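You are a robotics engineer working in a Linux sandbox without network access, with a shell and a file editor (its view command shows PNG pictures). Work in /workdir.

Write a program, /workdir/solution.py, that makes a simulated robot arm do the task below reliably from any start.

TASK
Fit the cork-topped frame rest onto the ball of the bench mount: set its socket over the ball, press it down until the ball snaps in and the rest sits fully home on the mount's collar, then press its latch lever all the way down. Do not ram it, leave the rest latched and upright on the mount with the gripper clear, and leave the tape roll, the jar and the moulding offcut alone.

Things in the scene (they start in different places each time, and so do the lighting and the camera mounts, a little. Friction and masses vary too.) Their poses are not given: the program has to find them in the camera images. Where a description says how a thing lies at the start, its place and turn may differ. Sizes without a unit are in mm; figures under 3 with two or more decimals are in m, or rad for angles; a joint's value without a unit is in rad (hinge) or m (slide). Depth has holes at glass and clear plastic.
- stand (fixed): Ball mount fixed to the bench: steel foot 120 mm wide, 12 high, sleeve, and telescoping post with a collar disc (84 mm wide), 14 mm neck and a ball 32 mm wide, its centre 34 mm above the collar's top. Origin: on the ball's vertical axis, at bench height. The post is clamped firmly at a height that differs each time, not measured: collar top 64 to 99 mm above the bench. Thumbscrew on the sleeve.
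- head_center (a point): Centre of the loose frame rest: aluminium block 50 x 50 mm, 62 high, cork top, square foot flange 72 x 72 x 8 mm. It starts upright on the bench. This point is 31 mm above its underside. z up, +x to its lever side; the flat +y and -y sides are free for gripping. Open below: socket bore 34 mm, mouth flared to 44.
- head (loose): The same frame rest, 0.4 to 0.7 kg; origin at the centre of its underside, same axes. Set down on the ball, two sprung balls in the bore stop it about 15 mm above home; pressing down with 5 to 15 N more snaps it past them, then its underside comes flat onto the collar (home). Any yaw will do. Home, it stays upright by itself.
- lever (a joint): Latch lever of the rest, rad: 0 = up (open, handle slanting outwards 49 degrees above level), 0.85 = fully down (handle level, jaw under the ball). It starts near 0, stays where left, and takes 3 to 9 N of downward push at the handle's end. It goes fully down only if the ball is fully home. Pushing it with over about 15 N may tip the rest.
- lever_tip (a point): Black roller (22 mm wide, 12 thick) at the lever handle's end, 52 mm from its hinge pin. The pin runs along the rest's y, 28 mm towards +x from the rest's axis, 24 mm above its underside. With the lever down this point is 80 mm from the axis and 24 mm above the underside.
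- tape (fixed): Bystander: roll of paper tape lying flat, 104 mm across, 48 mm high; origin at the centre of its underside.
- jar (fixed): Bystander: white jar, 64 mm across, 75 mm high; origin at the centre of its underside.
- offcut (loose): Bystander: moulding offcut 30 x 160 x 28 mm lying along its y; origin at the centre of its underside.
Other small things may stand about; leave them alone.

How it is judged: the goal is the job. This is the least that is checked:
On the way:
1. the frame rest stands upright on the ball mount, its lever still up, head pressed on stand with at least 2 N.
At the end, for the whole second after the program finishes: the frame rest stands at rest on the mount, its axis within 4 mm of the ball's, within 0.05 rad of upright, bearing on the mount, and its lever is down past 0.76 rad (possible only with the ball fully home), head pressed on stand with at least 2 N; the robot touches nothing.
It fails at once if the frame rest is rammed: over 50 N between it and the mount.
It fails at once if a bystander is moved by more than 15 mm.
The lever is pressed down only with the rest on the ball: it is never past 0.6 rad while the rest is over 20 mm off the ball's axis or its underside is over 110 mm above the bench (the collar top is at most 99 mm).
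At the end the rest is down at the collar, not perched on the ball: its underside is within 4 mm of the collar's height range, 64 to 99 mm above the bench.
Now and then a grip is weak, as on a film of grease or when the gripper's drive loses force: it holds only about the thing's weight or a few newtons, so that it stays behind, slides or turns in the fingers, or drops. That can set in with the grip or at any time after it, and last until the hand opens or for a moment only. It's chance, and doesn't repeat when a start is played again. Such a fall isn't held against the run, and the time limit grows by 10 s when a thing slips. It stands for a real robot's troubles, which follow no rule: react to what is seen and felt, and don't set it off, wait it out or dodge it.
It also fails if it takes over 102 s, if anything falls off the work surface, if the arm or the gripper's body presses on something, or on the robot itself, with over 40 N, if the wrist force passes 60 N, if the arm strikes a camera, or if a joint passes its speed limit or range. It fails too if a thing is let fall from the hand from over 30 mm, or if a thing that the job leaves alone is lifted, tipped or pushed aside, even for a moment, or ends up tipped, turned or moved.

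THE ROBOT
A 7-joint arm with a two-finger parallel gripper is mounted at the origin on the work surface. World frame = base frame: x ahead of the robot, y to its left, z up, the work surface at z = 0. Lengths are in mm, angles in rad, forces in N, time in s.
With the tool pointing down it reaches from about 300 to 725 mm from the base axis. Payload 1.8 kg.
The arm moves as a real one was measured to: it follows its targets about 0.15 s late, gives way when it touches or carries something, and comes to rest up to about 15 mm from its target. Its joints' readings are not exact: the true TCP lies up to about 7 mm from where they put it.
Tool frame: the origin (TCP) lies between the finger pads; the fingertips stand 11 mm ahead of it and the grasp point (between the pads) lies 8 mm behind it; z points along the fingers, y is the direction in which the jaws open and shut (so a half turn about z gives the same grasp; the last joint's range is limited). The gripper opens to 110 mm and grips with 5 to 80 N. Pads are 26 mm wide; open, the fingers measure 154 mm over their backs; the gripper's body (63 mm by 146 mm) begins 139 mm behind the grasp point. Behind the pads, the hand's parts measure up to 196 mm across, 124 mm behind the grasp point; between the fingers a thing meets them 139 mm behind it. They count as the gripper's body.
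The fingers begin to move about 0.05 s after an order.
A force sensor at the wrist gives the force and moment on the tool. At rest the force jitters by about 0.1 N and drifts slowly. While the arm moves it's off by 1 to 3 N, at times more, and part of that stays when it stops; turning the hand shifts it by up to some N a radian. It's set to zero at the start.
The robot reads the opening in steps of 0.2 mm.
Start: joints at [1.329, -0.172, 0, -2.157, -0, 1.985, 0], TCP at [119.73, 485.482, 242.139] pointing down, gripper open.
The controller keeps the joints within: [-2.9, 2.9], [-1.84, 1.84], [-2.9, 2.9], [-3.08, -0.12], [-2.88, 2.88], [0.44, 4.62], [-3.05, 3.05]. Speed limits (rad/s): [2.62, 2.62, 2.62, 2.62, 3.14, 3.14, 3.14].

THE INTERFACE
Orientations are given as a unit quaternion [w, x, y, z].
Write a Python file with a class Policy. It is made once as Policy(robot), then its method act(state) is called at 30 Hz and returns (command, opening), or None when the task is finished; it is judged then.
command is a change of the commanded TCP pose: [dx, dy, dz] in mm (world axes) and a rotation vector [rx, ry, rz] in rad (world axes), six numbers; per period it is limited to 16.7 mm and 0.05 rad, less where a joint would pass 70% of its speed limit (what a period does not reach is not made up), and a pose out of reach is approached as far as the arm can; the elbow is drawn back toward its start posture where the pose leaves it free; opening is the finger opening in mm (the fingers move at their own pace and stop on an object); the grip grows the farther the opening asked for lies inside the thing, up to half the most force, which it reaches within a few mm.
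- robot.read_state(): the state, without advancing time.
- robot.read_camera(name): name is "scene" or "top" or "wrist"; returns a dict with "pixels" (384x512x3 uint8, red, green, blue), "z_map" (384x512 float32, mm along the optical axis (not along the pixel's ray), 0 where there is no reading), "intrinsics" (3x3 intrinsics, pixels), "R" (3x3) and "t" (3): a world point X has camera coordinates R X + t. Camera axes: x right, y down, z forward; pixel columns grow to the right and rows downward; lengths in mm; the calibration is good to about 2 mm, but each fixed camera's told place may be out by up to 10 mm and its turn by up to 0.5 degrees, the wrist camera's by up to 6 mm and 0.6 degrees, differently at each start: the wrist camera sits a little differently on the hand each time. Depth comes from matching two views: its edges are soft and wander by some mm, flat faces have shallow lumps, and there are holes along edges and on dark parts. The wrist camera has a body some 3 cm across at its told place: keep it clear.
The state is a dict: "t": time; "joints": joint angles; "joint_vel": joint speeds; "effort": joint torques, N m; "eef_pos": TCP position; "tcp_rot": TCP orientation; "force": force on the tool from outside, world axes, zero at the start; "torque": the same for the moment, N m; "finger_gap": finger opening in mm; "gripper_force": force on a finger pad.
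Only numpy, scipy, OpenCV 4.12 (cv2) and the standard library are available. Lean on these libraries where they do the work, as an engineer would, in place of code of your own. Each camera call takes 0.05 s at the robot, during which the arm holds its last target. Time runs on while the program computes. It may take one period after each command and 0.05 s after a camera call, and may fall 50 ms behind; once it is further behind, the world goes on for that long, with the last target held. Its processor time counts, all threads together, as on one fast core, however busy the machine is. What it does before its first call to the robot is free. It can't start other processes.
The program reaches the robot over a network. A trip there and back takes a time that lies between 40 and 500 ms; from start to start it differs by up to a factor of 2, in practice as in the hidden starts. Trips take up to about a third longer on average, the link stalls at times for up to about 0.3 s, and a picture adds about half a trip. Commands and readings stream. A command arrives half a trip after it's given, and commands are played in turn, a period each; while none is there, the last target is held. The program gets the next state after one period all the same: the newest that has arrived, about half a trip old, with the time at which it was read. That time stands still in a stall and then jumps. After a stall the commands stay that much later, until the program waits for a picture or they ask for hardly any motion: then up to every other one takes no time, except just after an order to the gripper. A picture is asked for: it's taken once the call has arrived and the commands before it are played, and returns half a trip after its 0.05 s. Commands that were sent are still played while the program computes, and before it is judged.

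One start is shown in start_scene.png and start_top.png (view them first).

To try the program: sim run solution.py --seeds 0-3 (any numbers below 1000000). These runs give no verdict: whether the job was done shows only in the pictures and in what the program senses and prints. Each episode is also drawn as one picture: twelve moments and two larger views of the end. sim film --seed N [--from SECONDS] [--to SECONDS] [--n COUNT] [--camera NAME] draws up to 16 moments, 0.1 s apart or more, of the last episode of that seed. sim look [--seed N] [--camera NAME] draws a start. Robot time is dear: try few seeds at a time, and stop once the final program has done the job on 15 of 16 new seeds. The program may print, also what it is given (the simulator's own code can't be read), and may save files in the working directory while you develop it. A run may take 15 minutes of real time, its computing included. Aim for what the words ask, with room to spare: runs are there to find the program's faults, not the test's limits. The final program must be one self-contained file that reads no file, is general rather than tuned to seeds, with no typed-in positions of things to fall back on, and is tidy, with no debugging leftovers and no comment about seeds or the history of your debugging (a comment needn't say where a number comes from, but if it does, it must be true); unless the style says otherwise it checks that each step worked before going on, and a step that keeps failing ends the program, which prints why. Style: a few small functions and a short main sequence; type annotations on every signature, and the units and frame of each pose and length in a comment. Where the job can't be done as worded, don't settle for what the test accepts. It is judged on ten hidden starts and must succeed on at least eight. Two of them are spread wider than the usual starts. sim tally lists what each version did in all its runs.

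View /workdir/start_scene.png

View /workdir/start_top.png

```bash
cd /workdir; ls -la; sim --help; sim run --help; sim film --help; sim look --help; nproc; python3 -c "import matplotlib"
```

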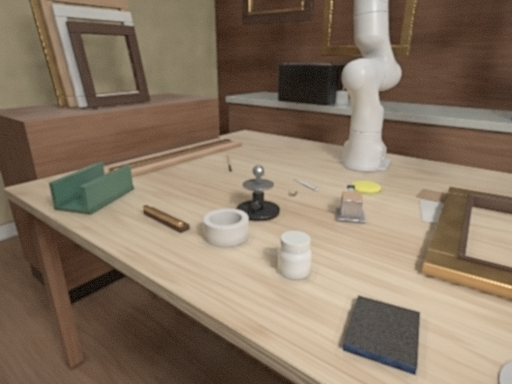

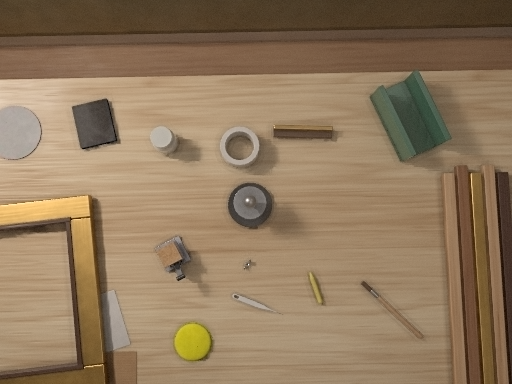

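```text
total 512
drwxr-xr-x  3 agent agent   4096 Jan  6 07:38 .
drwxr-xr-x 23 root  root    4096 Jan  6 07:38 ..
drwxr-xr-x  2 agent agent   4096 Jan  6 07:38 pics
-rw-r--r--  1 agent agent 263436 Jan  1  1970 start_scene.png
-rw-r--r--  1 agent agent 244884 Jan  1  1970 start_top.png
usage: sim [-h] {run,look,film,tally} ...

positional arguments:
  {run,look,film,tally}

options:
  -h, --help            show this help message and exit
usage: sim run [-h] [--seeds SEEDS] [--film] program

positional arguments:
  program

options:
  -h, --help     show this help message and exit
  --seeds SEEDS
  --film
usage: sim film [-h] [--seed SEED] [--from START] [--to STOP] [--n N]
                [--camera CAMERA]

options:
  -h, --help       show this help message and exit
  --seed SEED
  --from START
  --to STOP
  --n N
  --camera CAMERA
usage: sim look [-h] [--seed SEED] [--camera CAMERA]

options:
  -h, --help       show this help message and exit
  --seed SEED
  --camera CAMERA
4
Traceback (most recent call last):
  File "<string>", line 1, in <module>
    import matplotlib
ModuleNotFoundError: No module named 'matplotlib'
```

```bash
cd /workdir; mkdir -p data; cat > grab.py <<'E'
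import numpy as np, pickle, time, os
class Policy:
    def __init__(s, robot):
        s.r=robot
        st=robot.read_state(); print(st)
        d={n:robot.read_camera(n) for n in ("scene","top","wrist")}
        d['state']=robot.read_state(); print(d['state']['t'])
        k=len([f for f in os.listdir('data') if f.startswith('g')])
        pickle.dump(d,open(f'data/g{k}_{int(abs(d["top"]["t"][0])*100)}.pkl','wb'))
        for n in ("scene","top","wrist"):
            c=d[n]; print(n,-c['R'].T@c['t'],c['R'].round(3),c['intrinsics'].round(1))
    def act(s,st): return None
E
sim run grab.py --seeds 0-5; ls data pics
```

```text
seed 0: ran (2.46 s)
  peaks (forces smoothed over 0.04 s; joint_speed as a share of its limit): {'wrist_N': 0.06, 'joint_speed': 0.0}
  printed:
    {'t': 0.0, 'joints': array([ 1.32899858e+00, -1.68644531e-01,  3.47088371e-06, -2.15621501e+00,
            2.56101816e-09,  1.98542860e+00,  2.35054684e-06]), 'joint_vel': array([-0.00054462, -0.00046231, -0.00032033, -0.00050054,  0.00043319,
            0.00061909,  0.0003614 ]), 'effort': array([-4.39540776e-03, -2.76101024e+01, -1.59590005e-01,  2.54641814e+01,
            7.28500087e-01,  2.69061101e+00, -7.14024286e-02]), 'eef_pos': array([119.74512978, 485.54620481, 240.86640099]), 'tcp_rot': array([ 6.60639905e-04,  7.87224873e-01,  6.16665106e-01, -8.42887860e-04]), 'force': array([0., 0., 0.]), 'torque': array([-0.00437681, -0.00283109, -0.00658342]), 'gripper_force': 0.0, 'finger_gap': 110.528}
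    1.05
    scene [1243.25205001  465.44544632  412.67737995] [[-0.621  0.784  0.012]
     [ 0.294  0.247 -0.923]
     [-0.727 -0.57  -0.384]] [[346.7   0.  255.7]
     [  0.  346.7 189.4]
     [  0.    0.    1. ]]
    top [ 488.61446548  -67.77138081 1204.61116004] [[-0.01  -1.     0.002]
     [-0.996  0.01  -0.093]
     [ 0.093 -0.003 -0.996]] [[456.7   0.  250.5]
     [  0.  456.7 197.6]
     [  0.    0.    1. ]]
    wrist [133.35442175 562.8821565  451.9377026 ] [[ 0.971 -0.239  0.001]
     [-0.232 -0.944  0.236]
     [-0.055 -0.229 -0.972]] [[385.1   0.  255.5]
     [  0.  385.1 195.5]
     [  0.    0.    1. ]]
seed 1: ran (2.92 s)
  peaks (forces smoothed over 0.04 s; joint_speed as a share of its limit): {'wrist_N': 0.06, 'joint_speed': 0.0}
  printed:
    {'t': 0.0, 'joints': array([ 1.32900009e+00, -1.68643149e-01,  1.36741305e-06, -2.15621651e+00,
            4.28639720e-07,  1.98543259e+00, -6.30735670e-07]), 'joint_vel': array([-4.49831494e-04, -2.21584249e-04,  9.16327026e-04,  6.02073138e-05,
            5.14553476e-04,  1.27074900e-04,  5.47098324e-04]), 'effort': array([-3.74504953e-03, -2.76052631e+01, -1.57263585e-01,  2.54699420e+01,
            7.32810859e-01,  2.69246963e+00, -7.14781987e-02]), 'eef_pos': array([119.74540146, 485.54674781, 240.86534957]), 'tcp_rot': array([ 6.60005026e-04,  7.87224181e-01,  6.16665989e-01, -8.42682777e-04]), 'force': array([0., 0., 0.]), 'torque': array([ 0.00649659, -0.01486389,  0.00439763]), 'gripper_force': 0.0, 'finger_gap': 110.528}
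    1.4583
    scene [1247.77593162  445.20007061  370.47196564] [[-0.598  0.801  0.009]
     [ 0.285  0.222 -0.932]
     [-0.749 -0.555 -0.361]] [[346.7   0.  255.7]
     [  0.  346.7 189.4]
     [  0.    0.    1. ]]
    top [ 466.16133743  -55.68889525 1222.49457944] [[-0.02  -1.    -0.005]
     [-0.995  0.02  -0.102]
     [ 0.103  0.003 -0.995]] [[456.7   0.  250.5]
     [  0.  456.7 197.6]
     [  0.    0.    1. ]]
    wrist [133.35962771 562.88016333 451.94240722] [[ 0.971 -0.239  0.001]
     [-0.232 -0.944  0.236]
     [-0.055 -0.229 -0.972]] [[385.1   0.  255.5]
     [  0.  385.1 195.5]
     [  0.    0.    1. ]]
seed 2: ran (2.58 s)
  peaks (forces smoothed over 0.04 s; joint_speed as a share of its limit): {'wrist_N': 0.06, 'joint_speed': 0.0}
  printed:
    {'t': 0.0, 'joints': array([ 1.32900212e+00, -1.68643097e-01,  2.33749625e-06, -2.15621515e+00,
           -1.21236407e-06,  1.98543380e+00,  3.74461890e-07]), 'joint_vel': array([ 5.07631989e-04,  3.70346886e-05,  6.04930172e-04, -9.73088201e-04,
            4.34536830e-04, -2.03660255e-04,  3.46733364e-04]), 'effort': array([-4.48271028e-03, -2.76097050e+01, -1.64496276e-01,  2.54641286e+01,
            7.29825860e-01,  2.69093944e+00, -7.66368781e-02]), 'eef_pos': array([119.74463399, 485.54793792, 240.86607135]), 'tcp_rot': array([ 6.59884966e-04,  7.87223367e-01,  6.16667031e-01, -8.41176808e-04]), 'force': array([0., 0., 0.]), 'torque': array([ 0.00163614,  0.00853587, -0.00464895]), 'gripper_force': 0.0, 'finger_gap': 110.528}
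    1.1417
    scene [1261.27858266  474.82528375  394.48076269] [[-0.624  0.781 -0.021]
     [ 0.303  0.217 -0.928]
     [-0.72  -0.585 -0.372]] [[346.7   0.  255.7]
     [  0.  346.7 189.4]
     [  0.    0.    1. ]]
    top [ 481.09730157  -40.64651127 1232.27297895] [[ 0.014 -1.     0.025]
     [-0.995 -0.016 -0.099]
     [ 0.1   -0.024 -0.995]] [[456.7   0.  250.5]
     [  0.  456.7 197.6]
     [  0.    0.    1. ]]
    wrist [133.36237575 562.87642842 451.94650262] [[ 0.971 -0.239  0.001]
     [-0.232 -0.944  0.236]
     [-0.055 -0.229 -0.972]] [[385.1   0.  255.5]
     [  0.  385.1 195.5]
     [  0.    0.    1. ]]
seed 3: ran (2.39 s)
  peaks (forces smoothed over 0.04 s; joint_speed as a share of its limit): {'wrist_N': 0.06, 'joint_speed': 0.0}
  printed:
    {'t': 0.0, 'joints': array([ 1.32900066e+00, -1.68643368e-01,  8.31006392e-07, -2.15621532e+00,
            2.45866334e-06,  1.98543180e+00,  8.50074571e-07]), 'joint_vel': array([ 1.69287105e-04,  1.64962187e-04,  8.85676537e-05, -8.22169766e-04,
            1.20502839e-04, -7.59328214e-04,  2.62204741e-04]), 'effort': array([ 4.30423255e-04, -2.76076384e+01, -1.61969740e-01,  2.54597091e+01,
            7.29700048e-01,  2.69374828e+00, -7.04682197e-02]), 'eef_pos': array([119.74489562, 485.54712857, 240.86595122]), 'tcp_rot': array([ 6.59049825e-04,  7.87224879e-01,  6.16665099e-01, -8.43040849e-04]), 'force': array([0., 0., 0.]), 'torque': array([-0.00432376, -0.00601081, -0.00919157]), 'gripper_force': 0.0, 'finger_gap': 110.528}
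    0.9917
    scene [1261.80394967  460.28792152  396.04521483] [[-0.617  0.787 -0.009]
     [ 0.3    0.225 -0.927]
     [-0.727 -0.574 -0.375]] [[346.7   0.  255.7]
     [  0.  346.7 189.4]
     [  0.    0.    1. ]]
    top [ 493.6615812   -57.19574548 1232.33947786] [[ 0.024 -1.    -0.006]
     [-0.997 -0.023 -0.068]
     [ 0.068  0.008 -0.998]] [[456.7   0.  250.5]
     [  0.  456.7 197.6]
     [  0.    0.    1. ]]
    wrist [133.35598784 562.87880852 451.94073241] [[ 0.971 -0.239  0.001]
     [-0.232 -0.944  0.236]
     [-0.055 -0.229 -0.972]] [[385.1   0.  255.5]
     [  0.  385.1 195.5]
     [  0.    0.    1. ]]
seed 4: ran (2.63 s)
  peaks (forces smoothed over 0.04 s; joint_speed as a share of its limit): {'wrist_N': 0.06, 'joint_speed': 0.0}
  printed:
    {'t': 0.0, 'joints': array([ 1.32900044e+00, -1.68643085e-01,  1.91157557e-06, -2.15621411e+00,
            7.43272274e-07,  1.98543170e+00, -2.42304084e-06]), 'joint_vel': array([-8.38386245e-05, -4.81699148e-04, -8.10933280e-05, -3.47668744e-04,
            3.69102467e-04, -4.94778773e-04,  2.60524130e-04]), 'effort': array([-2.74604957e-03, -2.76136214e+01, -1.63738171e-01,  2.54650160e+01,
            7.27498598e-01,  2.69731026e+00, -7.78091938e-02]), 'eef_pos': array([119.74505895, 485.54754573, 240.8663712 ]), 'tcp_rot': array([ 6.59484027e-04,  7.87223394e-01,  6.16666996e-01, -8.42177785e-04]), 'force': array([0., 0., 0.]), 'torque': array([ 0.01707259, -0.01226224,  0.018334  ]), 'gripper_force': 0.0, 'finger_gap': 110.528}
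    1.2
    scene [1258.94786858  484.15839215  399.10997571] [[-0.604  0.797 -0.007]
     [ 0.286  0.208 -0.935]
     [-0.744 -0.567 -0.354]] [[346.7   0.  255.7]
     [  0.  346.7 189.4]
     [  0.    0.    1. ]]
    top [ 468.03769095  -69.37254555 1224.13518175] [[ 0.009 -1.    -0.015]
     [-0.994 -0.008 -0.106]
     [ 0.105  0.016 -0.994]] [[456.7   0.  250.5]
     [  0.  456.7 197.6]
     [  0.    0.    1. ]]
    wrist [133.36139692 562.88139954 451.94285058] [[ 0.971 -0.239  0.001]
     [-0.232 -0.944  0.236]
     [-0.055 -0.229 -0.972]] [[385.1   0.  255.5]
     [  0.  385.1 195.5]
     [  0.    0.    1. ]]
seed 5: ran (2.64 s)
  peaks (forces smoothed over 0.04 s; joint_speed as a share of its limit): {'wrist_N': 0.06, 'joint_speed': 0.0}
  printed:
    {'t': 0.0, 'joints': array([ 1.32900077e+00, -1.68644684e-01,  1.51938269e-06, -2.15621762e+00,
            1.02979954e-06,  1.98542980e+00, -2.87987394e-06]), 'joint_vel': array([-0.00021436, -0.00076843,  0.00041359, -0.00051064,  0.00040622,
           -0.00118245, -0.00011529]), 'effort': array([-7.27596802e-04, -2.76147968e+01, -1.59302891e-01,  2.54574816e+01,
            7.26625338e-01,  2.68973761e+00, -6.94275904e-02]), 'eef_pos': array([119.74453802, 485.54565805, 240.86534977]), 'tcp_rot': array([ 6.60528069e-04,  7.87223306e-01,  6.16667105e-01, -8.43776948e-04]), 'force': array([0., 0., 0.]), 'torque': array([-0.00144283,  0.003862  ,  0.00619082]), 'gripper_force': 0.0, 'finger_gap': 110.528}
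    1.2083
    scene [1251.49249898  455.76912344  396.88690856] [[-0.634  0.773  0.022]
     [ 0.265  0.244 -0.933]
     [-0.726 -0.586 -0.359]] [[346.7   0.  255.7]
     [  0.  346.7 189.4]
     [  0.    0.    1. ]]
    top [ 478.19156471  -45.15128701 1212.98330035] [[-0.019 -1.     0.017]
     [-0.996  0.017 -0.089]
     [ 0.089 -0.019 -0.996]] [[456.7   0.  250.5]
     [  0.  456.7 197.6]
     [  0.    0.    1. ]]
    wrist [133.35867175 562.87720182 451.94335712] [[ 0.971 -0.239  0.001]
     [-0.232 -0.944  0.236]
     [-0.055 -0.229 -0.972]] [[385.1   0.  255.5]
     [  0.  385.1 195.5]
     [  0.    0.    1. ]]
6 run
data:
g0_6102.pkl
g1_6486.pkl
g2_7827.pkl
g3_3972.pkl
g4_5715.pkl
g5_5500.pkl

pics:
```

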